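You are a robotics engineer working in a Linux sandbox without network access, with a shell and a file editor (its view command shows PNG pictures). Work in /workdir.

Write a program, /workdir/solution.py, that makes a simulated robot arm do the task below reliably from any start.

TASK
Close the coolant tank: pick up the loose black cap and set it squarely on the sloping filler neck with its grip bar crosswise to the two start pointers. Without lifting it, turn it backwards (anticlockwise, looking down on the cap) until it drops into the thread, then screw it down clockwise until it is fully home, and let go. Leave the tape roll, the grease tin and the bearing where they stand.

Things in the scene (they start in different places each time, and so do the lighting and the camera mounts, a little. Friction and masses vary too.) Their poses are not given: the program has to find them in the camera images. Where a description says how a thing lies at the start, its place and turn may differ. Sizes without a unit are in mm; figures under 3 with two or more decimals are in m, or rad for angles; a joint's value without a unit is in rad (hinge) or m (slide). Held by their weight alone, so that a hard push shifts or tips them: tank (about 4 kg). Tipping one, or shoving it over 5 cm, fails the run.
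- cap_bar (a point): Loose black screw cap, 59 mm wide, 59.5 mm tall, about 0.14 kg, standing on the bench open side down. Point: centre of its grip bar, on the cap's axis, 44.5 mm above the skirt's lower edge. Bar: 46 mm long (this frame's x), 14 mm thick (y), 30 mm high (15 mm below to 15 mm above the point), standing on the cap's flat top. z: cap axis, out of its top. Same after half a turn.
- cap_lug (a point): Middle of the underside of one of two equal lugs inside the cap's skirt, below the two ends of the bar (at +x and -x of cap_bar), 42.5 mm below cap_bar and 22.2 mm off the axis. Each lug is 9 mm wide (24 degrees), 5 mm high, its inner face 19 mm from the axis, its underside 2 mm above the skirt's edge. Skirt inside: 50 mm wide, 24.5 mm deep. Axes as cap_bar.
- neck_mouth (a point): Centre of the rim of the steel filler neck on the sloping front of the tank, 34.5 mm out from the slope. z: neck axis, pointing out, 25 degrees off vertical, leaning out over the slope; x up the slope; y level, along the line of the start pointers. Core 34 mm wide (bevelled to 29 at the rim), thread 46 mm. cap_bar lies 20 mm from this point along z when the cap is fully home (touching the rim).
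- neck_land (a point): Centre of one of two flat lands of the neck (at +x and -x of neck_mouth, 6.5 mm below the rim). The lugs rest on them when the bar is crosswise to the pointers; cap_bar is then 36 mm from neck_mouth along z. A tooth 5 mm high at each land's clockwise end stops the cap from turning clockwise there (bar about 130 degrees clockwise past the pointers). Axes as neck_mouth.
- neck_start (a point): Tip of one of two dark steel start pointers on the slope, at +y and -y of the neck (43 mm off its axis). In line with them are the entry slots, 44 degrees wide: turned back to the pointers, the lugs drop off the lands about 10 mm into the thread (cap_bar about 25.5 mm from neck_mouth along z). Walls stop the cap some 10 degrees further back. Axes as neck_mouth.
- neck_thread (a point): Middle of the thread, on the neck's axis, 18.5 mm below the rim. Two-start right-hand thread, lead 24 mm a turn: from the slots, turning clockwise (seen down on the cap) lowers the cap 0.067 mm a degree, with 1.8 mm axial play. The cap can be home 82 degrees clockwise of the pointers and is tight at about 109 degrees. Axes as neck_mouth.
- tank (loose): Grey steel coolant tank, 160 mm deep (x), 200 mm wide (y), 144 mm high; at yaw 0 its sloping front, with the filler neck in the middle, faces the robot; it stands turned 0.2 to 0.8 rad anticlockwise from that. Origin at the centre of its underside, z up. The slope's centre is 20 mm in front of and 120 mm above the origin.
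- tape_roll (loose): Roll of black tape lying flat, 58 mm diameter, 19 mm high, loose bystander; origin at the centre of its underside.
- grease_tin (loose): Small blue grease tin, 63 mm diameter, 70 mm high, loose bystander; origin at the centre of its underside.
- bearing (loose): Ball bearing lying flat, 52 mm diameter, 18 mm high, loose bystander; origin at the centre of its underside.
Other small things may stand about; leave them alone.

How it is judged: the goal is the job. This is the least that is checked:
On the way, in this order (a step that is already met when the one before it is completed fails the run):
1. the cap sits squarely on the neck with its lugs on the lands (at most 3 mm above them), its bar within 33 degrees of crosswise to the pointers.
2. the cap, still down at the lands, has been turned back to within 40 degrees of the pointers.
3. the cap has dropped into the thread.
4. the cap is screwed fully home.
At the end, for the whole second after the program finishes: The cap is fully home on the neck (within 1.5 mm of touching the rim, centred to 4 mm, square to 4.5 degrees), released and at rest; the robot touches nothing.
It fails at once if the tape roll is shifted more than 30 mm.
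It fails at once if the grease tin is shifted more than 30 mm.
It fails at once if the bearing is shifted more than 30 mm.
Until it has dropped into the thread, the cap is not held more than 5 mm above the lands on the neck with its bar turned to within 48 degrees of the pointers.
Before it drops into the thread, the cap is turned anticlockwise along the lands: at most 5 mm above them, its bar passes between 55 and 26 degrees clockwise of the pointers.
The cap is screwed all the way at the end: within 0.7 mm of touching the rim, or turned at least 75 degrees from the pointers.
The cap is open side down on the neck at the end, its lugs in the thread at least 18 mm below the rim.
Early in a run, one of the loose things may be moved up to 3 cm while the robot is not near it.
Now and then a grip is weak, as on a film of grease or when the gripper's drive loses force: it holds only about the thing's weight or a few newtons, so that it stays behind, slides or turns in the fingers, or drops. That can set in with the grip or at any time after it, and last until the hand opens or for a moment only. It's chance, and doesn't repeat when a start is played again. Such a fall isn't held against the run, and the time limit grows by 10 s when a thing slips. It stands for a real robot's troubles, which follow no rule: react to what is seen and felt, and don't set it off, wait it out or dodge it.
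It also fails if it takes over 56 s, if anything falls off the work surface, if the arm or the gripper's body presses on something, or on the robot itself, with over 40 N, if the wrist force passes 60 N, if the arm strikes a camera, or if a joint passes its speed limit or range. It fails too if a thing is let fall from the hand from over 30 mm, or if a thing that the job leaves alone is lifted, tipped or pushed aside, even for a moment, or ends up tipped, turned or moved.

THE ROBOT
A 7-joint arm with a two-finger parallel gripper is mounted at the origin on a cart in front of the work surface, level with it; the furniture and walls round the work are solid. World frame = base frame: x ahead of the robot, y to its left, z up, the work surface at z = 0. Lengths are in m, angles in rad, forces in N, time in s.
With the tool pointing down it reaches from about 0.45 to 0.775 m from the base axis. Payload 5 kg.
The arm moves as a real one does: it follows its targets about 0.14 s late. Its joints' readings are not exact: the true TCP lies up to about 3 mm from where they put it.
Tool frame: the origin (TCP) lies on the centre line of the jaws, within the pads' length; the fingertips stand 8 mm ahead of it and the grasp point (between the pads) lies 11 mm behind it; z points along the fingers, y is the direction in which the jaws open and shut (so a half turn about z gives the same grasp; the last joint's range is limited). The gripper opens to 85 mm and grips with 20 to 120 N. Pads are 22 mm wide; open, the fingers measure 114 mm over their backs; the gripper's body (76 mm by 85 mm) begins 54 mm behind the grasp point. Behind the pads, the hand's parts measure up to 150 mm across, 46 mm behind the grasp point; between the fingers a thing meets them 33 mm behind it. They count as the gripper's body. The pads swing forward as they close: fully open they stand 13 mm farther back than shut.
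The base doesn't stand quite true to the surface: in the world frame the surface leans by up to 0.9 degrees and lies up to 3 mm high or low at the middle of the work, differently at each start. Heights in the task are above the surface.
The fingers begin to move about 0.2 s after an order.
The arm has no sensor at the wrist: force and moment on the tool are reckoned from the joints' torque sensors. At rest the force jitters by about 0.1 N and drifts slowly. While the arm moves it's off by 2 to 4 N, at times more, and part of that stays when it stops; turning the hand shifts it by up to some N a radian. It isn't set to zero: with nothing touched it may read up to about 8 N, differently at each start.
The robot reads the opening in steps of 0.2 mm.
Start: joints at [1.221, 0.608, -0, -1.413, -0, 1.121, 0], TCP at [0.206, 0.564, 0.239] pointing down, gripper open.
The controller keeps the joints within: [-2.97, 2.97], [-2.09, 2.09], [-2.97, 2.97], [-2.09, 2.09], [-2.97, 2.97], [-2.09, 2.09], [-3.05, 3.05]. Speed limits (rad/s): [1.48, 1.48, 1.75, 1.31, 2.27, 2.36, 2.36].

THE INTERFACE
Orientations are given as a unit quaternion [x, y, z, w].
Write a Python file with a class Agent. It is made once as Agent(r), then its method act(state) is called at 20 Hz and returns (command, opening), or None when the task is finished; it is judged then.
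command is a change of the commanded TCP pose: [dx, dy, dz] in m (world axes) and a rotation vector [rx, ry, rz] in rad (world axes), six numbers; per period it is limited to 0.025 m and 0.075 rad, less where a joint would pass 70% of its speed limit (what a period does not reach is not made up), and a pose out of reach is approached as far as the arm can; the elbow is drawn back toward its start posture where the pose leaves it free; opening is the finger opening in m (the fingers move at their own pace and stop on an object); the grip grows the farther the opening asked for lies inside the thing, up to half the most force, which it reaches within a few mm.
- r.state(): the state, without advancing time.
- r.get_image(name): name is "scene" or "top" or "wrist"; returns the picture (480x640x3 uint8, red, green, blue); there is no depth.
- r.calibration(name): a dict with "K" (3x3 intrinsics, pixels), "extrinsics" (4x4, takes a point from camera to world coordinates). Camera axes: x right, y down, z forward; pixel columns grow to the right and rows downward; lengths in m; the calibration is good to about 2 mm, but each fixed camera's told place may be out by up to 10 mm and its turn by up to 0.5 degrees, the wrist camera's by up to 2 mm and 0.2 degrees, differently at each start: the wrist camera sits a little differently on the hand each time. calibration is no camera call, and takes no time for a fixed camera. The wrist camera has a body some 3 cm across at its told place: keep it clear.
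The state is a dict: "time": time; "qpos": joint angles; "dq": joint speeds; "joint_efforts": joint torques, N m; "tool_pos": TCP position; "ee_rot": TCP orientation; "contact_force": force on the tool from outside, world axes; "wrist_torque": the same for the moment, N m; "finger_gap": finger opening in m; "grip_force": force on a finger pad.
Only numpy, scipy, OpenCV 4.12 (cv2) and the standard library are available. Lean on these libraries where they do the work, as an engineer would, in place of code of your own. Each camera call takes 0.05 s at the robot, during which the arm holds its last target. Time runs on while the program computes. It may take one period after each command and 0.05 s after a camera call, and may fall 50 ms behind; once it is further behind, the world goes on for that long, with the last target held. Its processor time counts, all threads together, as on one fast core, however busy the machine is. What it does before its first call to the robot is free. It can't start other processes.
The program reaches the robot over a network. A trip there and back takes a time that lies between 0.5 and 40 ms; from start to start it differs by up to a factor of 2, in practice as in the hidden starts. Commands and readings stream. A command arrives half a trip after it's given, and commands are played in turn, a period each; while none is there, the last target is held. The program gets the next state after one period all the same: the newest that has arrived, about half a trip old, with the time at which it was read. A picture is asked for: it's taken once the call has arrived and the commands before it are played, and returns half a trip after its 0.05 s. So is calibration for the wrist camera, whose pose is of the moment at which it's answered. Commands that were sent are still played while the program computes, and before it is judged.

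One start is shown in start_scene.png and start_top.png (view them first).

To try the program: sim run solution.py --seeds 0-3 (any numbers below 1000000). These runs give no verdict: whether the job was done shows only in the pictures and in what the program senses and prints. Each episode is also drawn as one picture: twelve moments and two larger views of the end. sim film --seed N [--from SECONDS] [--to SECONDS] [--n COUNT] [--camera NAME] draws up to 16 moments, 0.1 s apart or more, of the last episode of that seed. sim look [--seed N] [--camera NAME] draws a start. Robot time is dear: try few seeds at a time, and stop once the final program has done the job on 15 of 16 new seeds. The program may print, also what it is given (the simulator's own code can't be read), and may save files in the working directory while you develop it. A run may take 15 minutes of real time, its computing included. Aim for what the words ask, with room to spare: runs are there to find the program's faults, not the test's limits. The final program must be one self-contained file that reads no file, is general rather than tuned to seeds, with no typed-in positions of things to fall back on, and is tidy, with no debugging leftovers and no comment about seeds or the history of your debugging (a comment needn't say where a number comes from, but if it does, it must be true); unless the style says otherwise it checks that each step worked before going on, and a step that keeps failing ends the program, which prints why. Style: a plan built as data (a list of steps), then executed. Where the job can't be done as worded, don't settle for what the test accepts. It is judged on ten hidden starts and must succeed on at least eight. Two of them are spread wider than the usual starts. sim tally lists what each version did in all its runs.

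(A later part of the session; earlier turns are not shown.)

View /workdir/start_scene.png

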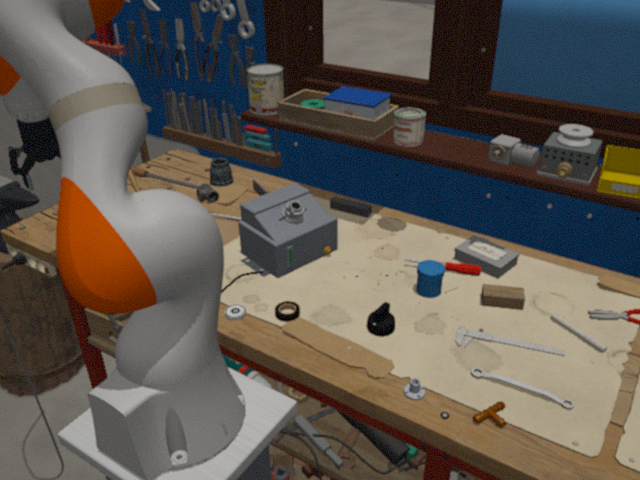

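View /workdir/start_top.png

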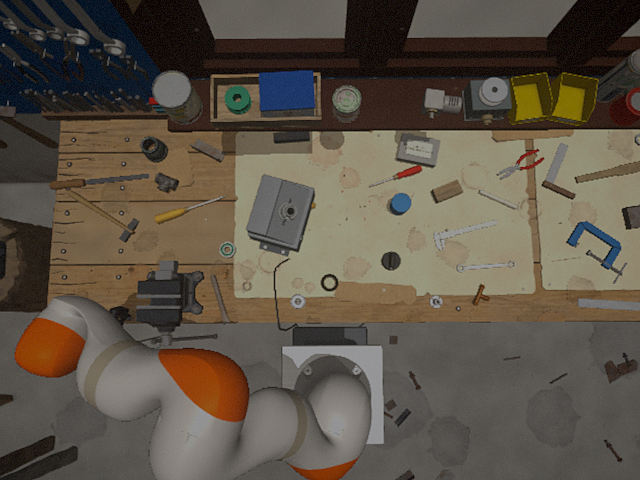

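```bash
cd /workdir; cp d/exp.pkl d/exp4.pkl; cat > t3.py <<'E'
from part1 import *
import pickle,viz
np.set_printoptions(precision=2,suppress=True,linewidth=170)
shots,log,N=pickle.load(open('d/exp4.pkl','rb'))
viz.sheet([(255*(s[1][...,::-1]/255.)**.6).astype('u1') for s in shots[7:]],'d/m1.png',3); print([s[0] for s in shots[7:]])
Ni=np.linalg.inv(N)
for i,(tag,st,T) in enumerate(log):
    if tag in('close','down','hold','back','drop','screw') or (tag=='open' and log[i-14][0]!='open'):
        H=Ni@pose(st['tool_pos'],Rotation.from_quat(st['ee_rot']).as_rotvec());C=Ni@T
        if tag=='down' and C[2,3]>.040 and i%4: continue
        print(tag,round(st['time'],2),'cmd %.2f'%(C[2,3]*1e3+2),H[:3,3]*1e3+[0,0,2],'%.1f %.1f'%(np.degrees(wrap(np.arctan2(C[1,0],C[0,0])+np.pi/2)),np.degrees(wrap(np.arctan2(H[1,0],H[0,0])+np.pi/2))),N[:3,:3].T@st['contact_force'],N[:3,:3].T@st['wrist_torque'],'%.1f %.0f'%(st['finger_gap']*1e3,st['grip_force']))
E
python3 t3.py
```

View /workdir/d/m1.png

```text
['pre', 'grip', 'held', 'neck', 'neck', 'above', 'seated', 'dropped', 'tight', 'done']
close 10.07 cmd 9.23 [-270.9  -149.6     9.25] -21.5 -21.5 [ 3.32  2.28 -3.02] [ 0.13 -0.69 -0.36] 36.1 0
close 10.12 cmd 9.23 [-270.9  -149.6     9.24] -21.5 -21.5 [ 3.39  2.23 -3.11] [ 0.14 -0.68 -0.36] 36.1 0
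close 10.17 cmd 9.23 [-270.9  -149.6     9.23] -21.5 -21.5 [ 3.38  2.26 -2.99] [ 0.15 -0.67 -0.36] 36.1 0
close 10.22 cmd 9.23 [-270.9  -149.6     9.23] -21.5 -21.5 [ 3.4   2.33 -2.98] [ 0.16 -0.68 -0.37] 36.1 0
close 10.27 cmd 9.23 [-270.9  -149.6     9.23] -21.5 -21.5 [ 3.31  2.36 -3.08] [ 0.15 -0.66 -0.35] 31.3 0
close 10.32 cmd 9.23 [-270.9  -149.6     9.23] -21.5 -21.5 [ 3.37  2.34 -3.01] [ 0.16 -0.66 -0.36] 23.9 0
close 10.37 cmd 9.23 [-270.9  -149.6     9.23] -21.5 -21.5 [ 3.36  2.34 -2.97] [ 0.15 -0.65 -0.36] 16.4 0
close 10.42 cmd 9.23 [-270.79 -149.68    9.37] -21.5 -21.5 [6.29 4.21 7.48] [ 0.66 -0.08 -0.57] 12.9 60
close 10.47 cmd 9.23 [-270.82 -149.66    9.4 ] -21.5 -21.5 [6.27 4.12 6.57] [ 0.62 -0.19 -0.57] 12.9 60
close 10.52 cmd 9.23 [-270.82 -149.66    9.4 ] -21.5 -21.5 [6.18 4.15 6.5 ] [ 0.64 -0.17 -0.57] 12.9 60
close 10.57 cmd 9.23 [-270.82 -149.66    9.4 ] -21.5 -21.5 [6.3  4.1  6.42] [ 0.63 -0.18 -0.54] 12.9 60
close 10.62 cmd 9.23 [-270.82 -149.66    9.4 ] -21.5 -21.5 [6.18 4.13 6.45] [ 0.64 -0.18 -0.55] 12.9 60
close 10.67 cmd 9.23 [-270.82 -149.66    9.4 ] -21.5 -21.5 [6.21 4.07 6.38] [ 0.64 -0.17 -0.55] 12.9 60
close 10.72 cmd 9.23 [-270.83 -149.65    9.4 ] -21.5 -21.5 [6.06 4.08 6.36] [ 0.62 -0.16 -0.56] 12.9 60
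close 10.77 cmd 9.23 [-270.83 -149.66    9.4 ] -21.5 -21.5 [6.1  4.1  6.34] [ 0.64 -0.16 -0.55] 12.9 60
close 10.82 cmd 9.23 [-270.83 -149.66    9.4 ] -21.5 -21.5 [6.09 4.06 6.35] [ 0.64 -0.16 -0.55] 12.9 60
down 17.88 cmd 49.50 [-0.22  0.04 49.92] -90.0 -90.0 [ 3.52 -0.34 -2.84] [-0.11  0.02 -0.16] 12.9 58
down 18.07 cmd 48.50 [-0.23  0.04 49.13] -90.0 -90.0 [ 2.95 -0.53 -2.45] [-0.13  0.1  -0.16] 12.9 58
down 18.27 cmd 47.50 [-0.22  0.04 48.14] -90.0 -90.0 [ 2.51 -1.67 -2.5 ] [-0.29  0.16 -0.19] 12.9 58
down 18.48 cmd 46.50 [-0.22  0.04 47.14] -90.0 -90.0 [ 2.63 -1.77 -2.76] [-0.34  0.16 -0.2 ] 12.9 58
down 18.68 cmd 45.50 [-0.23  0.04 46.14] -90.0 -90.0 [ 1.17 -1.74 -2.27] [-0.29  0.37 -0.15] 12.9 58
down 18.88 cmd 44.50 [-0.23  0.04 45.14] -90.0 -90.0 [ 1.7  -0.92 -1.91] [-0.16  0.27 -0.13] 12.9 58
down 19.07 cmd 43.50 [-0.23  0.04 44.14] -90.0 -90.0 [ 1.38 -1.05 -1.78] [-0.19  0.31 -0.12] 12.9 58
down 19.27 cmd 42.50 [-0.23  0.04 43.14] -90.0 -90.0 [ 1.56 -0.8  -2.45] [-0.16  0.31 -0.12] 12.9 58
down 19.43 cmd 41.75 [-0.23  0.05 42.39] -90.0 -90.0 [ 1.54 -1.   -2.02] [-0.18  0.29 -0.13] 12.9 58
down 19.48 cmd 41.50 [-0.22  0.04 42.14] -90.0 -90.0 [ 1.92 -0.96 -1.86] [-0.16  0.23 -0.13] 12.9 58
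down 19.52 cmd 41.25 [-0.23  0.04 41.89] -90.0 -90.0 [ 2.3  -0.68 -2.  ] [-0.12  0.16 -0.13] 12.9 58
down 19.57 cmd 41.00 [-0.23  0.04 41.64] -90.0 -90.0 [ 2.54 -0.06 -2.52] [-0.06  0.18 -0.12] 12.9 58
down 19.62 cmd 40.75 [-0.23  0.04 41.39] -90.0 -90.0 [ 2.59  0.08 -2.42] [-0.01  0.16 -0.1 ] 12.9 58
down 19.68 cmd 40.50 [-0.23  0.04 41.14] -90.0 -90.0 [ 2.66 -0.09 -2.28] [-0.04  0.13 -0.12] 12.9 58
down 19.73 cmd 40.25 [-0.23  0.05 40.89] -90.0 -90.0 [ 2.36 -0.06 -2.14] [-0.03  0.17 -0.1 ] 12.9 58
down 19.77 cmd 40.00 [-0.22  0.04 40.64] -90.0 -90.0 [ 2.31  0.4  -2.06] [ 0.04  0.16 -0.08] 12.9 58
down 19.82 cmd 39.75 [-0.23  0.05 40.39] -90.0 -90.0 [ 2.19  0.41 -1.81] [ 0.03  0.19 -0.08] 12.9 58
down 19.88 cmd 39.50 [-0.23  0.04 40.14] -90.0 -90.0 [ 2.21  0.6  -1.77] [ 0.08  0.16 -0.07] 12.9 58
down 19.93 cmd 39.25 [-0.23  0.05 39.89] -90.0 -90.0 [ 2.8   1.35 -1.92] [ 0.18  0.1  -0.05] 12.9 58
down 19.98 cmd 39.00 [-0.23  0.04 39.64] -90.0 -90.0 [ 2.72  1.07 -2.18] [ 0.12  0.12 -0.07] 12.9 58
down 20.02 cmd 38.75 [-0.23  0.05 39.39] -90.0 -90.0 [ 2.28  0.42 -2.79] [ 0.    0.24 -0.08] 12.9 58
down 20.07 cmd 38.50 [-0.23  0.04 39.15] -90.0 -90.0 [0.82 0.67 2.5 ] [ 0.1   0.45 -0.07] 12.9 59
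down 20.12 cmd 38.25 [-0.26 -0.01 38.98] -90.0 -90.0 [-0.65  2.06  8.74] [ 0.4   0.67 -0.03] 12.9 60
hold 20.18 cmd 38.25 [-0.24 -0.08 38.83] -90.0 -90.0 [ 0.76  2.57 15.19] [ 0.55  0.31 -0.07] 12.9 61
hold 20.23 cmd 38.25 [-0.18 -0.12 38.75] -90.0 -90.0 [-0.57  3.48 21.22] [ 0.8   0.61 -0.07] 12.9 62
hold 20.27 cmd 38.25 [-0.17 -0.15 38.71] -90.0 -90.0 [-0.87  4.09 23.75] [ 0.93  0.68 -0.08] 12.9 62
hold 20.32 cmd 38.25 [-0.16 -0.16 38.69] -90.0 -90.0 [-1.07  4.12 24.83] [ 0.95  0.72 -0.08] 12.9 62
hold 20.38 cmd 38.25 [-0.15 -0.16 38.68] -90.0 -90.0 [-1.26  4.23 25.32] [ 1.01  0.75 -0.07] 12.9 62
hold 20.43 cmd 38.25 [-0.16 -0.17 38.67] -90.0 -90.0 [-1.1   4.25 25.52] [ 1.    0.75 -0.08] 12.9 62
hold 20.48 cmd 38.25 [-0.16 -0.17 38.67] -90.0 -90.0 [-1.01  4.37 25.65] [ 1.02  0.73 -0.08] 12.9 63
hold 20.52 cmd 38.25 [-0.15 -0.17 38.67] -90.0 -90.0 [-1.11  4.32 25.54] [ 1.02  0.75 -0.08] 12.9 63
hold 20.57 cmd 38.25 [-0.15 -0.17 38.67] -90.0 -90.0 [-1.05  4.4  25.85] [ 1.02  0.74 -0.08] 12.9 63
hold 20.62 cmd 38.25 [-0.16 -0.17 38.67] -90.0 -90.0 [-1.08  4.35 25.74] [ 1.01  0.74 -0.08] 12.9 63
back 20.73 cmd 38.45 [-0.16 -0.17 38.67] -88.0 -90.0 [-1.22  4.4  25.57] [ 1.02  0.75 -0.11] 12.9 63
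back 20.78 cmd 38.65 [-0.12 -0.22 38.7 ] -86.0 -89.5 [ 0.2   2.03 21.74] [ 0.48  0.38 -0.17] 12.9 62
back 20.83 cmd 38.85 [-0.03 -0.34 38.78] -84.0 -88.4 [ 2.47 -0.46 16.97] [ 0.   -0.09 -0.24] 12.9 61
back 20.88 cmd 39.05 [-0.03 -0.34 38.86] -82.0 -86.9 [ 1.76 -0.13 10.84] [-0.04  0.02 -0.14] 12.9 60
back 20.93 cmd 39.21 [-0.05 -0.3  38.95] -80.0 -85.2 [ 2.09 -1.13  5.32] [-0.42 -0.01 -0.09] 12.9 60
back 20.98 cmd 39.25 [-0.08 -0.33 39.07] -78.0 -83.3 [ 2.09 -0.07  2.74] [-0.15  0.08 -0.08] 12.9 59
back 21.03 cmd 39.24 [-0.14 -0.22 39.14] -76.0 -81.4 [1.42 0.6  0.55] [-0.03  0.25 -0.05] 12.9 59
back 21.08 cmd 39.19 [-0.18 -0.12 39.18] -74.0 -79.4 [1.26 1.79 0.95] [ 0.26  0.23 -0.01] 12.9 59
back 21.13 cmd 39.15 [-0.2  -0.07 39.18] -72.0 -77.4 [1.14 1.97 0.35] [0.28 0.27 0.  ] 12.9 59
back 21.18 cmd 39.10 [-0.21 -0.06 39.17] -70.0 -75.4 [ 2.3  -0.09  0.74] [-0.01  0.09 -0.12] 12.9 59
back 21.23 cmd 39.05 [-0.21 -0.07 39.14] -68.0 -73.5 [ 1.27 -1.13  0.11] [-0.22  0.26 -0.12] 12.9 59
back 21.28 cmd 38.99 [-0.2  -0.09 39.12] -66.0 -71.5 [2.34 0.74 0.13] [ 0.03  0.1  -0.1 ] 12.9 59
back 21.33 cmd 38.93 [-0.18 -0.13 39.09] -64.0 -69.5 [1.81 0.42 0.33] [-0.05  0.17 -0.09] 12.9 59
back 21.38 cmd 38.88 [-0.17 -0.17 39.05] -62.0 -67.5 [2.11 0.56 0.55] [-0.06  0.14 -0.09] 12.9 59
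back 21.43 cmd 38.83 [-0.15 -0.21 39.02] -60.0 -65.5 [3.26 0.37 2.55] [-0.02 -0.11 -0.17] 12.9 59
back 21.48 cmd 38.82 [-0.12 -0.25 38.98] -58.0 -63.5 [ 3.94 -0.2   2.55] [-0.16 -0.22 -0.21] 12.9 59
back 21.53 cmd 38.81 [-0.11 -0.28 38.96] -56.0 -61.5 [2.51 1.82 3.18] [ 0.18 -0.04 -0.09] 12.9 59
back 21.58 cmd 38.81 [-0.09 -0.31 38.94] -54.0 -59.5 [4.2  2.06 4.71] [ 0.25 -0.34 -0.18] 12.9 59
back 21.63 cmd 38.84 [-0.08 -0.32 38.93] -52.0 -57.5 [3.79 1.68 3.28] [ 0.16 -0.23 -0.17] 12.9 59
back 21.68 cmd 38.85 [-0.07 -0.31 38.92] -50.0 -55.5 [5.05 0.97 4.69] [ 0.13 -0.45 -0.25] 12.9 59
back 21.73 cmd 38.88 [-0.08 -0.3  38.92] -48.0 -53.5 [ 3.76 -0.06  2.99] [-0.07 -0.23 -0.22] 12.9 59
back 21.78 cmd 38.88 [-0.08 -0.28 38.92] -46.0 -51.5 [3.35 0.67 3.45] [ 0.08 -0.17 -0.18] 12.9 59
back 21.83 cmd 38.89 [-0.09 -0.27 38.93] -44.0 -49.5 [3.48 2.29 2.07] [ 0.27 -0.16 -0.17] 12.9 59
back 21.88 cmd 38.87 [-0.09 -0.25 38.93] -42.0 -47.5 [2.08 1.97 2.84] [ 0.31  0.04 -0.11] 12.9 59
back 21.93 cmd 38.86 [-0.09 -0.23 38.92] -40.0 -45.5 [2.24 1.15 1.6 ] [ 0.13  0.04 -0.13] 12.9 59
back 21.98 cmd 38.83 [-0.1  -0.22 38.91] -38.0 -43.5 [5.04 1.71 0.35] [ 0.14 -0.38 -0.29] 12.9 59
back 22.03 cmd 38.78 [-0.09 -0.22 38.9 ] -36.0 -41.5 [5.71 1.62 0.29] [ 0.14 -0.46 -0.32] 12.9 59
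back 22.08 cmd 38.72 [-0.09 -0.22 38.87] -34.0 -39.5 [2.7  1.57 2.09] [ 0.21 -0.03 -0.15] 12.9 59
back 22.13 cmd 38.70 [-0.1  -0.21 38.84] -32.0 -37.5 [1.86 2.24 3.01] [ 0.35  0.13 -0.15] 12.9 59
back 22.18 cmd 38.70 [-0.11 -0.21 38.81] -30.0 -35.5 [2.57 3.1  3.85] [ 0.5   0.05 -0.2 ] 12.9 59
back 22.23 cmd 38.72 [-0.1  -0.22 38.8 ] -28.0 -33.5 [3.63 3.62 4.46] [ 0.59 -0.13 -0.28] 12.9 59
back 22.28 cmd 38.74 [-0.1  -0.23 38.79] -26.0 -31.5 [4.09 4.34 3.04] [ 0.61 -0.17 -0.31] 12.9 59
back 22.33 cmd 38.74 [-0.09 -0.23 38.79] -24.0 -29.5 [2.81 4.03 2.43] [ 0.56  0.01 -0.24] 12.9 59
back 22.38 cmd 38.73 [-0.09 -0.21 38.79] -22.0 -27.5 [2.55 3.43 2.01] [ 0.5   0.08 -0.23] 12.9 59
back 22.43 cmd 38.71 [-0.1  -0.2  38.78] -20.0 -25.5 [2.   3.83 1.93] [ 0.53  0.18 -0.2 ] 12.9 59
back 22.48 cmd 38.69 [-0.1  -0.19 38.76] -18.0 -23.5 [1.47 4.27 2.5 ] [ 0.65  0.26 -0.18] 12.9 59
back 22.53 cmd 38.68 [-0.1  -0.19 38.75] -16.0 -21.5 [1.62 3.9  1.64] [ 0.56  0.25 -0.2 ] 12.9 59
back 22.58 cmd 38.65 [-0.1  -0.19 38.73] -14.0 -19.5 [1.26 3.15 2.55] [ 0.51  0.3  -0.19] 12.9 59
back 22.63 cmd 38.64 [-0.1  -0.18 38.71] -12.0 -17.5 [1.2  4.47 0.89] [ 0.59  0.29 -0.19] 12.9 59
back 22.68 cmd 38.59 [-0.1  -0.18 38.69] -10.0 -15.5 [1.94 3.85 0.73] [ 0.51  0.17 -0.24] 12.9 59
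back 22.73 cmd 38.55 [-0.1  -0.18 38.66] -8.0 -13.5 [1.9  3.66 0.64] [ 0.5   0.22 -0.21] 12.9 59
back 22.78 cmd 38.50 [-0.1  -0.17 38.62] -6.0 -11.5 [1.27 5.08 0.06] [ 0.7   0.31 -0.23] 12.9 59
back 22.83 cmd 38.44 [-0.09 -0.16 38.57] -4.0 -9.5 [ 1.69  3.4  -1.49] [ 0.39  0.21 -0.2 ] 12.9 59
back 22.88 cmd 38.35 [-0.09 -0.14 38.51] -2.0 -7.5 [ 2.32  2.16 -0.93] [ 0.3   0.13 -0.2 ] 12.9 59
back 22.93 cmd 38.27 [-0.1  -0.13 38.44] -0.0 -5.5 [ 1.23  4.09 -3.25] [ 0.51  0.24 -0.21] 12.9 58
back 22.98 cmd 38.14 [-0.1  -0.11 38.36] -0.0 -3.5 [ 0.43  4.51 -2.62] [ 0.63  0.41 -0.18] 12.9 58
back 23.03 cmd 38.03 [-0.1  -0.12 38.27] -0.0 -1.9 [ 2.19  4.82 -1.09] [ 0.75  0.17 -0.28] 12.9 58
back 23.08 cmd 37.94 [-0.1  -0.12 38.17] -0.0 -1.0 [ 1.9   4.18 -0.39] [ 0.67  0.23 -0.26] 12.9 58
back 23.13 cmd 37.87 [-0.09 -0.12 38.08] -0.0 -0.5 [ 0.81  5.61 -0.75] [ 0.88  0.41 -0.23] 12.9 58
back 23.18 cmd 37.80 [-0.04 -0.06 37.96] -0.0 -0.3 [ 1.1   5.4  -0.61] [ 0.86  0.34 -0.25] 12.9 58
back 23.23 cmd 37.72 [-0.09 -0.12 37.89] -0.0 -0.1 [0.95 4.92 0.12] [ 0.81  0.4  -0.25] 12.9 58
back 23.28 cmd 37.67 [-0.1  -0.13 37.82] -0.0 -0.1 [1.12 5.11 0.2 ] [ 0.85  0.4  -0.25] 12.9 58
back 23.33 cmd 37.61 [-0.08 -0.11 37.75] -0.0 -0.0 [0.57 5.11 0.31] [ 0.87  0.47 -0.22] 12.9 58
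back 23.38 cmd 37.55 [-0.07 -0.11 37.68] -0.0 -0.0 [ 0.21  5.07 -0.03] [ 0.84  0.51 -0.22] 12.9 58
back 23.43 cmd 37.49 [-0.07 -0.11 37.62] -0.0 -0.0 [0.59 5.02 0.3 ] [ 0.82  0.46 -0.22] 12.9 58
back 23.48 cmd 37.44 [-0.07 -0.11 37.56] -0.0 -0.0 [0.59 5.11 0.19] [ 0.84  0.48 -0.22] 12.9 58
back 23.53 cmd 37.38 [-0.07 -0.11 37.5 ] -0.0 -0.0 [ 0.55  5.03 -0.06] [ 0.8   0.45 -0.22] 12.9 58
back 23.58 cmd 37.32 [-0.08 -0.12 37.44] -0.0 -0.0 [ 0.59  4.85 -0.01] [ 0.79  0.45 -0.23] 12.9 58
back 23.63 cmd 37.25 [-0.08 -0.11 37.38] -0.0 -0.0 [ 0.57  4.97 -0.38] [ 0.8   0.44 -0.22] 12.9 58
back 23.68 cmd 37.19 [-0.07 -0.11 37.32] -0.0 -0.0 [ 0.19  5.14 -0.07] [ 0.84  0.52 -0.2 ] 12.9 58
drop 23.73 cmd 36.94 [-0.07 -0.11 37.26] -0.0 -0.0 [0.19 5.   0.1 ] [ 0.83  0.52 -0.21] 12.9 58
drop 23.78 cmd 36.69 [-0.07 -0.11 37.16] -0.0 -0.0 [ 0.02  4.88 -0.1 ] [ 0.79  0.54 -0.19] 12.9 58
drop 23.83 cmd 36.44 [-0.07 -0.12 36.99] -0.0 -0.0 [0.27 4.84 0.13] [ 0.8   0.51 -0.2 ] 12.9 58
drop 23.88 cmd 36.19 [-0.07 -0.11 36.79] -0.0 -0.0 [0.62 5.36 0.08] [ 0.88  0.45 -0.23] 12.9 58
drop 23.93 cmd 35.94 [-0.07 -0.11 36.56] -0.0 -0.0 [0.15 5.65 0.13] [ 0.93  0.53 -0.23] 12.9 58
drop 23.98 cmd 35.69 [-0.07 -0.11 36.32] -0.0 -0.0 [ 0.06  5.99 -0.23] [ 0.96  0.53 -0.24] 12.9 58
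drop 24.03 cmd 35.44 [-0.07 -0.11 36.08] -0.0 -0.0 [ 0.19  5.67 -0.08] [ 0.92  0.51 -0.24] 12.9 58
drop 24.08 cmd 35.19 [-0.07 -0.11 35.83] -0.0 -0.0 [-0.02  5.71  0.15] [ 0.93  0.54 -0.22] 12.9 58
drop 24.13 cmd 34.94 [-0.07 -0.11 35.58] -0.0 -0.0 [-0.32  5.23 -0.13] [ 0.86  0.59 -0.19] 12.9 58
drop 24.18 cmd 34.69 [-0.07 -0.11 35.33] -0.0 -0.0 [0.1  5.42 0.11] [ 0.89  0.53 -0.21] 12.9 58
drop 24.23 cmd 34.44 [-0.08 -0.11 35.08] -0.0 -0.0 [-0.2   5.22  0.08] [ 0.88  0.57 -0.2 ] 12.9 58
drop 24.28 cmd 34.19 [-0.07 -0.11 34.83] -0.0 -0.0 [ 0.5   5.37 -0.27] [ 0.87  0.46 -0.23] 12.9 58
drop 24.33 cmd 33.94 [-0.07 -0.11 34.58] -0.0 -0.0 [ 0.19  5.9  -0.81] [ 0.91  0.49 -0.25] 12.9 58
drop 24.38 cmd 33.69 [-0.07 -0.11 34.33] -0.0 -0.0 [ 0.35  6.35 -0.65] [ 1.    0.47 -0.25] 12.9 58
drop 24.43 cmd 33.44 [-0.08 -0.11 34.08] -0.0 -0.0 [ 0.47  5.61 -0.69] [ 0.9   0.46 -0.24] 12.9 58
drop 24.48 cmd 33.19 [-0.07 -0.11 33.83] -0.0 -0.0 [ 0.11  5.54 -1.55] [ 0.83  0.48 -0.22] 12.9 58
drop 24.53 cmd 32.94 [-0.07 -0.11 33.58] -0.0 -0.0 [ 0.39  5.49 -1.34] [ 0.83  0.44 -0.24] 12.9 58
drop 24.58 cmd 32.69 [-0.08 -0.11 33.33] -0.0 -0.0 [ 0.55  5.69 -1.34] [ 0.85  0.41 -0.24] 12.9 58
drop 24.63 cmd 32.44 [-0.08 -0.11 33.08] -0.0 -0.0 [ 0.93  5.35 -1.74] [ 0.79  0.33 -0.26] 12.9 58
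drop 24.68 cmd 32.19 [-0.08 -0.11 32.83] -0.0 -0.0 [ 1.43  5.48 -1.35] [ 0.84  0.29 -0.28] 12.9 58
drop 24.73 cmd 31.94 [-0.08 -0.11 32.58] -0.0 -0.0 [ 1.22  5.42 -1.39] [ 0.83  0.31 -0.27] 12.9 58
drop 24.78 cmd 31.69 [-0.08 -0.11 32.33] -0.0 -0.0 [ 1.13  5.23 -1.8 ] [ 0.78  0.29 -0.25] 12.9 58
drop 24.83 cmd 31.44 [-0.07 -0.11 32.08] -0.0 -0.0 [ 0.91  5.22 -2.04] [ 0.77  0.35 -0.24] 12.9 58
drop 24.88 cmd 31.19 [-0.07 -0.11 31.83] -0.0 -0.0 [ 0.7   5.24 -1.93] [ 0.77  0.36 -0.24] 12.9 58
drop 24.93 cmd 30.94 [-0.07 -0.11 31.58] -0.0 -0.0 [ 0.62  5.59 -2.06] [ 0.81  0.39 -0.24] 12.9 58
drop 24.98 cmd 30.69 [-0.07 -0.11 31.33] -0.0 -0.0 [ 0.6   5.76 -1.97] [ 0.86  0.39 -0.25] 12.9 58
drop 25.03 cmd 30.44 [-0.07 -0.11 31.08] -0.0 -0.0 [ 0.68  5.85 -1.71] [ 0.86  0.39 -0.25] 12.9 58
drop 25.08 cmd 30.19 [-0.07 -0.11 30.83] -0.0 -0.0 [ 0.69  5.47 -2.17] [ 0.78  0.36 -0.24] 12.9 58
drop 25.13 cmd 29.94 [-0.07 -0.11 30.58] -0.0 -0.0 [ 1.4   5.39 -2.56] [ 0.77  0.27 -0.27] 12.9 58
drop 25.18 cmd 29.69 [-0.08 -0.11 30.33] -0.0 -0.0 [ 1.37  5.3  -2.59] [ 0.75  0.24 -0.26] 12.9 58
drop 25.23 cmd 29.44 [-0.07 -0.11 30.08] -0.0 -0.0 [ 0.84  5.41 -2.31] [ 0.77  0.36 -0.23] 12.9 58
drop 25.28 cmd 29.19 [-0.08 -0.11 29.83] -0.0 -0.0 [ 0.57  5.79 -2.33] [ 0.83  0.38 -0.24] 12.9 58
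drop 25.33 cmd 28.94 [-0.07 -0.11 29.58] -0.0 -0.0 [-0.03  5.14 -2.21] [ 0.74  0.49 -0.19] 12.9 58
drop 25.38 cmd 28.69 [-0.07 -0.11 29.33] -0.0 -0.0 [ 0.01  5.25 -1.75] [ 0.78  0.48 -0.22] 12.9 58
drop 25.43 cmd 28.44 [-0.07 -0.11 29.08] -0.0 -0.0 [ 0.27  5.16 -1.55] [ 0.76  0.46 -0.21] 12.9 59
drop 25.48 cmd 28.19 [-0.07 -0.12 28.84] -0.0 -0.0 [0.04 5.11 0.8 ] [ 0.76  0.47 -0.21] 12.9 59
drop 25.53 cmd 27.94 [-0.05 -0.15 28.64] -0.0 -0.0 [-0.44  5.6   5.57] [ 0.87  0.56 -0.19] 12.9 59
drop 25.58 cmd 27.69 [-0.03 -0.18 28.46] -0.0 -0.0 [-0.36  7.1  11.93] [ 1.15  0.61 -0.24] 12.9 60
drop 25.63 cmd 27.69 [-0.01 -0.21 28.3 ] -0.0 -0.0 [-0.89  7.87 18.88] [ 1.35  0.73 -0.24] 12.9 61
drop 25.68 cmd 27.69 [-0.   -0.23 28.19] -0.0 -0.0 [-0.96  8.84 24.14] [ 1.55  0.79 -0.25] 12.9 62
drop 25.73 cmd 27.69 [ 0.01 -0.25 28.14] -0.0 0.0 [-1.32  9.25 26.48] [ 1.64  0.86 -0.25] 12.9 63
drop 25.78 cmd 27.69 [ 0.01 -0.26 28.11] -0.0 0.0 [-1.42  9.54 27.84] [ 1.71  0.91 -0.24] 12.9 63
drop 25.83 cmd 27.69 [ 0.02 -0.26 28.1 ] -0.0 0.0 [-1.4   9.56 28.34] [ 1.73  0.9  -0.25] 12.9 63
drop 25.88 cmd 27.69 [ 0.02 -0.26 28.09] -0.0 0.0 [-1.42  9.59 28.72] [ 1.75  0.91 -0.25] 12.9 63
screw 26.0 cmd 28.75 [ 0.01 -0.25 28.1 ] -2.0 -0.0 [-1.    9.98 27.89] [ 1.81  0.8  -0.27] 12.9 63
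screw 26.05 cmd 28.62 [ 0.03 -0.24 28.25] -4.0 -0.5 [ 1.05  7.39 13.83] [ 1.22  0.3  -0.23] 12.9 61
screw 26.1 cmd 28.49 [ 0.04 -0.29 28.44] -6.0 -1.6 [2.93 4.42 6.83] [ 0.67  0.03 -0.28] 12.9 60
screw 26.15 cmd 28.35 [-0.01 -0.3  28.51] -8.0 -3.1 [2.24 4.28 2.35] [ 0.6   0.13 -0.29] 12.9 59
screw 26.2 cmd 28.22 [-0.05 -0.25 28.48] -10.0 -4.8 [1.15 3.27 0.07] [ 0.37  0.24 -0.19] 12.9 59
screw 26.25 cmd 28.09 [-0.07 -0.21 28.4 ] -12.0 -6.7 [1.44 3.87 0.36] [ 0.47  0.23 -0.19] 12.9 59
screw 26.3 cmd 27.95 [-0.07 -0.19 28.3 ] -14.0 -8.6 [1.67 4.25 0.2 ] [ 0.51  0.23 -0.21] 12.9 59
screw 26.35 cmd 27.82 [-0.09 -0.19 28.18] -16.0 -10.6 [0.52 5.88 0.85] [ 0.79  0.4  -0.2 ] 12.9 59
screw 26.4 cmd 27.69 [-0.11 -0.18 28.06] -18.0 -12.6 [0.13 5.6  0.78] [ 0.81  0.41 -0.18] 12.9 59
screw 26.45 cmd 27.55 [-0.11 -0.16 27.92] -20.0 -14.6 [2.02 5.34 0.97] [ 0.79  0.17 -0.28] 12.9 59
screw 26.5 cmd 27.42 [-0.11 -0.16 27.78] -22.0 -16.6 [0.06 5.48 1.17] [ 0.81  0.48 -0.14] 12.9 59
screw 26.55 cmd 27.29 [-0.11 -0.16 27.65] -24.0 -18.6 [2.04 3.96 2.03] [ 0.64  0.19 -0.23] 12.9 59
screw 26.6 cmd 27.15 [-0.11 -0.15 27.52] -26.0 -20.5 [1.84 4.35 1.89] [ 0.69  0.22 -0.19] 12.9 59
screw 26.65 cmd 27.02 [-0.12 -0.15 27.39] -28.0 -22.5 [1.22 4.57 0.56] [ 0.65  0.29 -0.17] 12.9 59
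screw 26.7 cmd 26.89 [-0.12 -0.15 27.26] -30.0 -24.5 [1.64 5.31 1.18] [ 0.81  0.22 -0.19] 12.9 59
screw 26.75 cmd 26.75 [-0.12 -0.15 27.13] -32.0 -26.5 [2.38 4.91 2.09] [ 0.74  0.1  -0.21] 12.9 59
screw 26.8 cmd 26.62 [-0.12 -0.16 27.01] -34.0 -28.5 [2.66 4.67 2.99] [ 0.71  0.11 -0.24] 12.9 59
screw 26.85 cmd 26.48 [-0.14 -0.16 26.89] -36.0 -30.5 [1.39 4.42 2.82] [ 0.67  0.32 -0.16] 12.9 59
screw 26.9 cmd 26.35 [-0.16 -0.14 26.76] -38.0 -32.5 [2.55 4.92 3.57] [ 0.82  0.15 -0.23] 12.9 59
screw 26.95 cmd 26.22 [-0.14 -0.16 26.62] -40.0 -34.5 [1.15 4.17 2.01] [ 0.62  0.3  -0.12] 12.9 59
screw 27.0 cmd 26.08 [-0.13 -0.16 26.48] -42.0 -36.5 [1.96 2.91 1.9 ] [ 0.42  0.2  -0.14] 12.9 59
screw 27.05 cmd 25.95 [-0.14 -0.16 26.35] -44.0 -38.5 [3.   3.79 3.33] [ 0.66  0.02 -0.21] 12.9 59
screw 27.1 cmd 25.82 [-0.14 -0.15 26.22] -46.0 -40.5 [4.09 2.73 3.65] [ 0.49 -0.17 -0.28] 12.9 59
screw 27.15 cmd 25.68 [-0.14 -0.15 26.09] -48.0 -42.5 [4.58 2.08 2.83] [ 0.36 -0.21 -0.28] 12.9 59
screw 27.2 cmd 25.55 [-0.14 -0.14 25.95] -50.0 -44.5 [3.94 1.97 3.4 ] [ 0.36 -0.17 -0.25] 12.9 59
screw 27.25 cmd 25.42 [-0.15 -0.14 25.82] -52.0 -46.5 [2.13 1.96 4.06] [ 0.36  0.16 -0.12] 12.9 59
screw 27.3 cmd 25.28 [-0.15 -0.14 25.71] -54.0 -48.5 [2.87 2.52 6.52] [ 0.56  0.05 -0.19] 12.9 59
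screw 27.35 cmd 25.15 [-0.17 -0.13 25.58] -56.0 -50.5 [3.72 3.   6.97] [ 0.67 -0.07 -0.24] 12.9 60
screw 27.4 cmd 25.02 [-0.19 -0.1  25.45] -58.0 -52.5 [2.73 3.05 6.48] [ 0.67  0.06 -0.18] 12.9 60
screw 27.45 cmd 24.88 [-0.15 -0.14 25.32] -60.0 -54.5 [2.41 1.34 4.4 ] [ 0.28  0.06 -0.15] 12.9 59
screw 27.5 cmd 24.75 [-0.15 -0.15 25.18] -62.0 -56.5 [2.16 1.   3.8 ] [ 0.17  0.11 -0.14] 12.9 59
screw 27.55 cmd 24.62 [-0.16 -0.15 25.05] -64.0 -58.5 [2.12 1.56 4.3 ] [ 0.3   0.13 -0.1 ] 12.9 59
screw 27.6 cmd 24.48 [-0.16 -0.14 24.91] -66.0 -60.5 [2.01 2.19 3.18] [ 0.33  0.15 -0.1 ] 12.9 59
screw 27.65 cmd 24.35 [-0.16 -0.13 24.78] -68.0 -62.5 [2.69 1.52 4.96] [ 0.33 -0.02 -0.15] 12.9 59
screw 27.7 cmd 24.22 [-0.16 -0.13 24.65] -70.0 -64.5 [2.52 0.27 4.79] [ 0.06  0.03 -0.16] 12.9 59
screw 27.75 cmd 24.08 [-0.16 -0.12 24.52] -72.0 -66.5 [1.41 0.66 4.59] [ 0.14  0.24 -0.1 ] 12.9 60
screw 27.8 cmd 23.95 [-0.15 -0.11 24.4 ] -74.0 -68.5 [1.86 2.27 6.15] [ 0.39  0.17 -0.06] 12.9 60
screw 27.85 cmd 23.82 [-0.16 -0.08 24.28] -76.0 -70.5 [1.97 1.29 7.86] [ 0.39  0.12 -0.12] 12.9 60
screw 27.9 cmd 23.68 [-0.17 -0.06 24.15] -78.0 -72.5 [1.95 2.38 5.98] [ 0.44  0.06 -0.03] 12.9 60
screw 27.95 cmd 23.55 [-0.15 -0.12 24.01] -80.0 -74.5 [1.23 0.98 5.36] [ 0.22  0.2  -0.07] 12.9 59
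screw 28.0 cmd 23.42 [-0.15 -0.12 23.87] -82.0 -76.5 [ 1.06 -0.1   5.66] [ 0.03  0.21 -0.1 ] 12.9 59
screw 28.05 cmd 23.28 [-0.16 -0.12 23.74] -84.0 -78.5 [0.84 0.06 4.09] [ 0.02  0.31 -0.06] 12.9 59
screw 28.1 cmd 23.15 [-0.16 -0.1  23.6 ] -86.0 -80.5 [0.47 0.9  4.45] [ 0.14  0.36 -0.02] 12.9 59
screw 28.15 cmd 23.02 [-0.15 -0.11 23.47] -88.0 -82.5 [0.95 0.76 2.87] [ 0.04  0.35 -0.05] 12.9 59
screw 28.2 cmd 22.88 [-0.15 -0.1  23.34] -90.0 -84.5 [ 0.85 -0.64  3.81] [-0.14  0.32 -0.1 ] 12.9 60
screw 28.25 cmd 22.84 [-0.15 -0.08 23.21] -90.6 -86.5 [ 1.39 -1.27  5.6 ] [-0.17  0.2  -0.16] 12.9 60
screw 28.3 cmd 22.80 [-0.1  -0.06 23.14] -91.2 -88.2 [ 1.28  1.48 11.39] [ 0.32  0.13 -0.06] 12.9 61
screw 28.35 cmd 22.76 [-0.04 -0.06 23.11] -91.8 -89.4 [ 1.92  1.1  15.1 ] [ 0.32 -0.02 -0.11] 12.9 61
screw 28.4 cmd 22.72 [ 0.01 -0.07 23.1 ] -92.4 -90.4 [ 1.82  1.32 18.31] [ 0.42 -0.1  -0.09] 12.9 61
screw 28.45 cmd 22.68 [ 0.04 -0.09 23.08] -93.0 -91.2 [ 2.07  1.43 18.49] [ 0.36 -0.1  -0.1 ] 12.9 61
screw 28.5 cmd 22.64 [ 0.06 -0.11 23.07] -93.6 -91.9 [ 1.32  0.75 19.3 ] [ 0.26  0.05 -0.11] 12.9 62
screw 28.55 cmd 22.60 [ 0.08 -0.14 23.06] -94.2 -92.5 [ 1.72  1.09 21.52] [ 0.33 -0.06 -0.1 ] 12.9 62
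screw 28.6 cmd 22.59 [ 0.12 -0.16 23.04] -94.8 -93.1 [ 1.22  1.85 22.99] [ 0.41  0.04 -0.05] 12.9 62
screw 28.65 cmd 22.59 [ 0.11 -0.22 23.04] -95.4 -93.7 [ 1.82  2.94 23.89] [ 0.58 -0.08  0.01] 12.9 62
screw 28.7 cmd 22.59 [ 0.13 -0.24 23.04] -96.0 -94.3 [ 1.95  2.02 23.71] [ 0.41 -0.06 -0.04] 12.9 62
screw 28.75 cmd 22.59 [ 0.14 -0.25 23.04] -96.6 -95.0 [ 2.53  2.36 23.1 ] [ 0.45 -0.13 -0.03] 12.9 62
screw 28.8 cmd 22.59 [ 0.14 -0.27 23.03] -97.2 -95.6 [ 2.47  2.23 22.46] [ 0.4  -0.11 -0.03] 12.9 62
screw 28.85 cmd 22.59 [ 0.15 -0.28 23.03] -97.8 -96.2 [ 1.44  1.96 22.65] [ 0.36 -0.    0.  ] 12.9 62
screw 28.9 cmd 22.59 [ 0.15 -0.29 23.03] -98.4 -96.8 [ 1.32  2.   22.42] [0.35 0.04 0.02] 12.9 62
screw 28.95 cmd 22.59 [ 0.16 -0.31 23.03] -99.0 -97.4 [ 1.91  2.89 23.07] [ 0.49 -0.11  0.06] 12.9 62
screw 29.0 cmd 22.59 [ 0.16 -0.31 23.03] -99.6 -98.0 [ 3.3   3.19 21.58] [ 0.5  -0.27  0.05] 12.9 62
screw 29.05 cmd 22.59 [ 0.17 -0.31 23.02] -100.2 -98.6 [ 4.19  2.56 20.67] [ 0.37 -0.38 -0.  ] 12.9 62
screw 29.1 cmd 22.59 [ 0.19 -0.29 23.01] -100.8 -99.2 [ 5.2   3.45 19.71] [ 0.49 -0.52  0.03] 12.9 62
screw 29.15 cmd 22.59 [ 0.15 -0.34 23.02] -101.4 -99.8 [ 3.96  2.29 19.62] [ 0.28 -0.31  0.02] 12.9 62
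screw 29.2 cmd 22.59 [ 0.14 -0.32 23.02] -102.0 -100.4 [ 2.44  2.37 19.68] [ 0.31 -0.05  0.05] 12.9 62
screw 29.25 cmd 22.59 [ 0.14 -0.33 23.02] -102.6 -101.0 [ 1.63  1.81 18.36] [0.17 0.13 0.05] 12.9 62
screw 29.3 cmd 22.59 [ 0.14 -0.34 23.02] -103.2 -101.6 [ 1.6   0.63 19.39] [0.03 0.07 0.02] 12.9 62
screw 29.35 cmd 22.59 [ 0.14 -0.35 23.02] -103.8 -102.2 [ 1.31  1.45 19.48] [0.13 0.1  0.08] 12.9 62
screw 29.4 cmd 22.59 [ 0.13 -0.36 23.02] -104.4 -102.8 [ 1.8   1.06 18.89] [0.06 0.04 0.07] 12.9 62
screw 29.45 cmd 22.59 [ 0.13 -0.37 23.02] -105.0 -103.4 [ 1.68  1.54 18.77] [0.12 0.06 0.11] 12.9 62
screw 29.5 cmd 22.59 [ 0.12 -0.38 23.01] -105.6 -104.0 [-0.34  1.36 18.98] [0.09 0.36 0.17] 12.9 62
screw 29.55 cmd 22.59 [ 0.12 -0.39 23.01] -106.2 -104.6 [-0.28  0.54 18.79] [-0.03  0.35  0.16] 12.9 62
screw 29.6 cmd 22.59 [ 0.11 -0.4  23.01] -106.8 -105.2 [-0.27  1.1  18.74] [0.04 0.33 0.21] 12.9 62
screw 29.65 cmd 22.59 [ 0.11 -0.41 23.01] -107.4 -105.8 [-1.03  0.39 18.56] [-0.1   0.47  0.21] 12.9 62
screw 29.7 cmd 22.59 [ 0.1  -0.41 23.01] -108.0 -106.4 [-1.08  0.03 17.87] [-0.15  0.51  0.18] 12.9 62
screw 29.75 cmd 22.59 [ 0.1  -0.42 23.01] -108.6 -107.0 [-1.29 -0.29 17.53] [-0.19  0.55  0.23] 12.9 62
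screw 29.8 cmd 22.59 [ 0.09 -0.42 23.01] -109.2 -107.6 [-0.43  0.06 17.35] [-0.17  0.43  0.25] 12.9 62
screw 29.85 cmd 22.59 [ 0.09 -0.43 23.01] -109.8 -108.2 [ 0.51 -1.01 17.73] [-0.33  0.26  0.19] 12.9 62
screw 29.9 cmd 22.59 [ 0.08 -0.44 23.01] -110.4 -108.8 [-0.67 -1.75 18.76] [-0.42  0.38  0.22] 12.9 62
screw 29.95 cmd 22.59 [ 0.08 -0.44 23.01] -111.0 -109.4 [-0.9  -1.16 18.39] [-0.34  0.44  0.3 ] 12.9 62
screw 30.0 cmd 22.59 [ 0.08 -0.44 23.01] -111.6 -109.9 [ 0.24 -1.71 17.79] [-0.41  0.31  0.29] 12.9 62
screw 30.05 cmd 22.59 [ 0.08 -0.45 23.01] -112.2 -110.5 [-0.11 -1.26 17.87] [-0.37  0.36  0.34] 12.9 62
screw 30.1 cmd 22.59 [ 0.07 -0.47 23.01] -112.8 -111.1 [ 0.74 -0.96 17.73] [-0.37  0.26  0.4 ] 12.9 62
screw 30.15 cmd 22.59 [ 0.06 -0.5  23.01] -113.4 -111.7 [ 0.21 -1.52 16.83] [-0.49  0.38  0.42] 12.9 62
screw 30.2 cmd 22.59 [ 0.04 -0.52 23.  ] -114.0 -112.3 [ 0.43 -1.36 16.47] [-0.45  0.32  0.44] 12.9 61
screw 30.25 cmd 22.59 [ 0.03 -0.53 23.  ] -114.6 -112.9 [ 0.29 -2.6  16.1 ] [-0.67  0.39  0.44] 12.9 61
screw 30.3 cmd 22.59 [ 0.02 -0.55 23.  ] -115.2 -113.5 [ 0.42 -2.42 15.51] [-0.63  0.41  0.52] 12.9 61
screw 30.35 cmd 22.59 [ 0.01 -0.57 23.  ] -115.8 -114.1 [-0.21 -2.4  14.64] [-0.67  0.55  0.59] 12.9 62
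screw 30.4 cmd 22.59 [ 0.01 -0.56 23.  ] -115.8 -114.7 [-0.59 -2.36 14.12] [-0.64  0.59  0.51] 12.9 61
screw 30.45 cmd 22.59 [-0.  -0.6 23. ] -115.8 -115.2 [-0.07 -2.68 13.86] [-0.71  0.55  0.57] 12.9 61
screw 30.5 cmd 22.59 [ 0.   -0.58 23.  ] -115.8 -115.5 [-0.52 -2.14 14.03] [-0.62  0.6   0.58] 12.9 61
screw 30.55 cmd 22.59 [-0.01 -0.58 23.  ] -115.8 -115.6 [-0.28 -1.59 14.15] [-0.54  0.56  0.61] 12.9 61
screw 30.6 cmd 22.59 [-0.   -0.58 23.  ] -115.8 -115.7 [-0.15 -1.52 14.23] [-0.53  0.55  0.61] 12.9 61
screw 30.65 cmd 22.59 [-0.   -0.58 23.  ] -115.8 -115.7 [-0.08 -1.34 14.15] [-0.5   0.54  0.65] 12.9 61
screw 30.7 cmd 22.59 [-0.01 -0.58 22.99] -115.8 -115.8 [ 0.02 -1.39 13.94] [-0.53  0.53  0.65] 12.9 61
screw 30.75 cmd 22.59 [-0.01 -0.58 22.99] -115.8 -115.8 [ 0.13 -1.41 13.76] [-0.52  0.53  0.63] 12.9 61
open 30.87 cmd 22.59 [-0.01 -0.58 22.99] -115.8 -115.8 [ 0.08 -1.39 13.57] [-0.52  0.54  0.67] 12.9 61
open 30.92 cmd 22.59 [-0.01 -0.58 22.99] -115.8 -115.8 [-0.13 -1.36 13.57] [-0.53  0.56  0.66] 12.9 61
open 30.97 cmd 22.59 [-0.01 -0.58 22.99] -115.8 -115.8 [-0.11 -1.39 13.56] [-0.52  0.58  0.67] 12.9 61
open 31.02 cmd 22.59 [-0.01 -0.58 22.99] -115.8 -115.8 [-0.24 -1.44 13.49] [-0.52  0.59  0.65] 12.9 61
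open 31.07 cmd 22.59 [-0.06 -0.29 22.8 ] -115.8 -115.8 [ 2.54  0.06 -3.61] [-0.    0.29 -0.01] 17.6 0
open 31.12 cmd 22.59 [-0.13  0.01 22.64] -115.8 -115.8 [ 2.16 -0.38 -3.69] [-0.1   0.31 -0.05] 24.9 0
open 31.17 cmd 22.59 [-0.14  0.06 22.6 ] -115.8 -115.8 [ 1.99 -0.53 -3.6 ] [-0.11  0.32 -0.05] 32.4 0
open 31.22 cmd 22.59 [-0.15  0.07 22.59] -115.8 -115.8 [ 2.27 -0.52 -3.55] [-0.11  0.33 -0.05] 35.9 0
open 31.27 cmd 22.59 [-0.15  0.08 22.58] -115.8 -115.8 [ 2.14 -0.52 -3.66] [-0.12  0.32 -0.06] 36.1 0
open 31.32 cmd 22.59 [-0.15  0.08 22.58] -115.8 -115.8 [ 2.16 -0.6  -3.62] [-0.12  0.33 -0.04] 36.1 0
open 31.37 cmd 22.59 [-0.15  0.07 22.58] -115.8 -115.8 [ 2.09 -0.53 -3.58] [-0.12  0.33 -0.05] 36.1 0
open 31.42 cmd 22.59 [-0.15  0.07 22.58] -115.8 -115.8 [ 2.13 -0.64 -3.55] [-0.13  0.33 -0.05] 36.1 0
open 31.47 cmd 22.72 [-0.15  0.07 22.58] -115.8 -115.8 [ 2.06 -0.57 -3.62] [-0.12  0.34 -0.05] 36.1 0
open 31.52 cmd 23.33 [-0.16  0.07 22.62] -115.8 -115.8 [ 1.92 -0.57 -3.54] [-0.14  0.34 -0.05] 36.1 0
```

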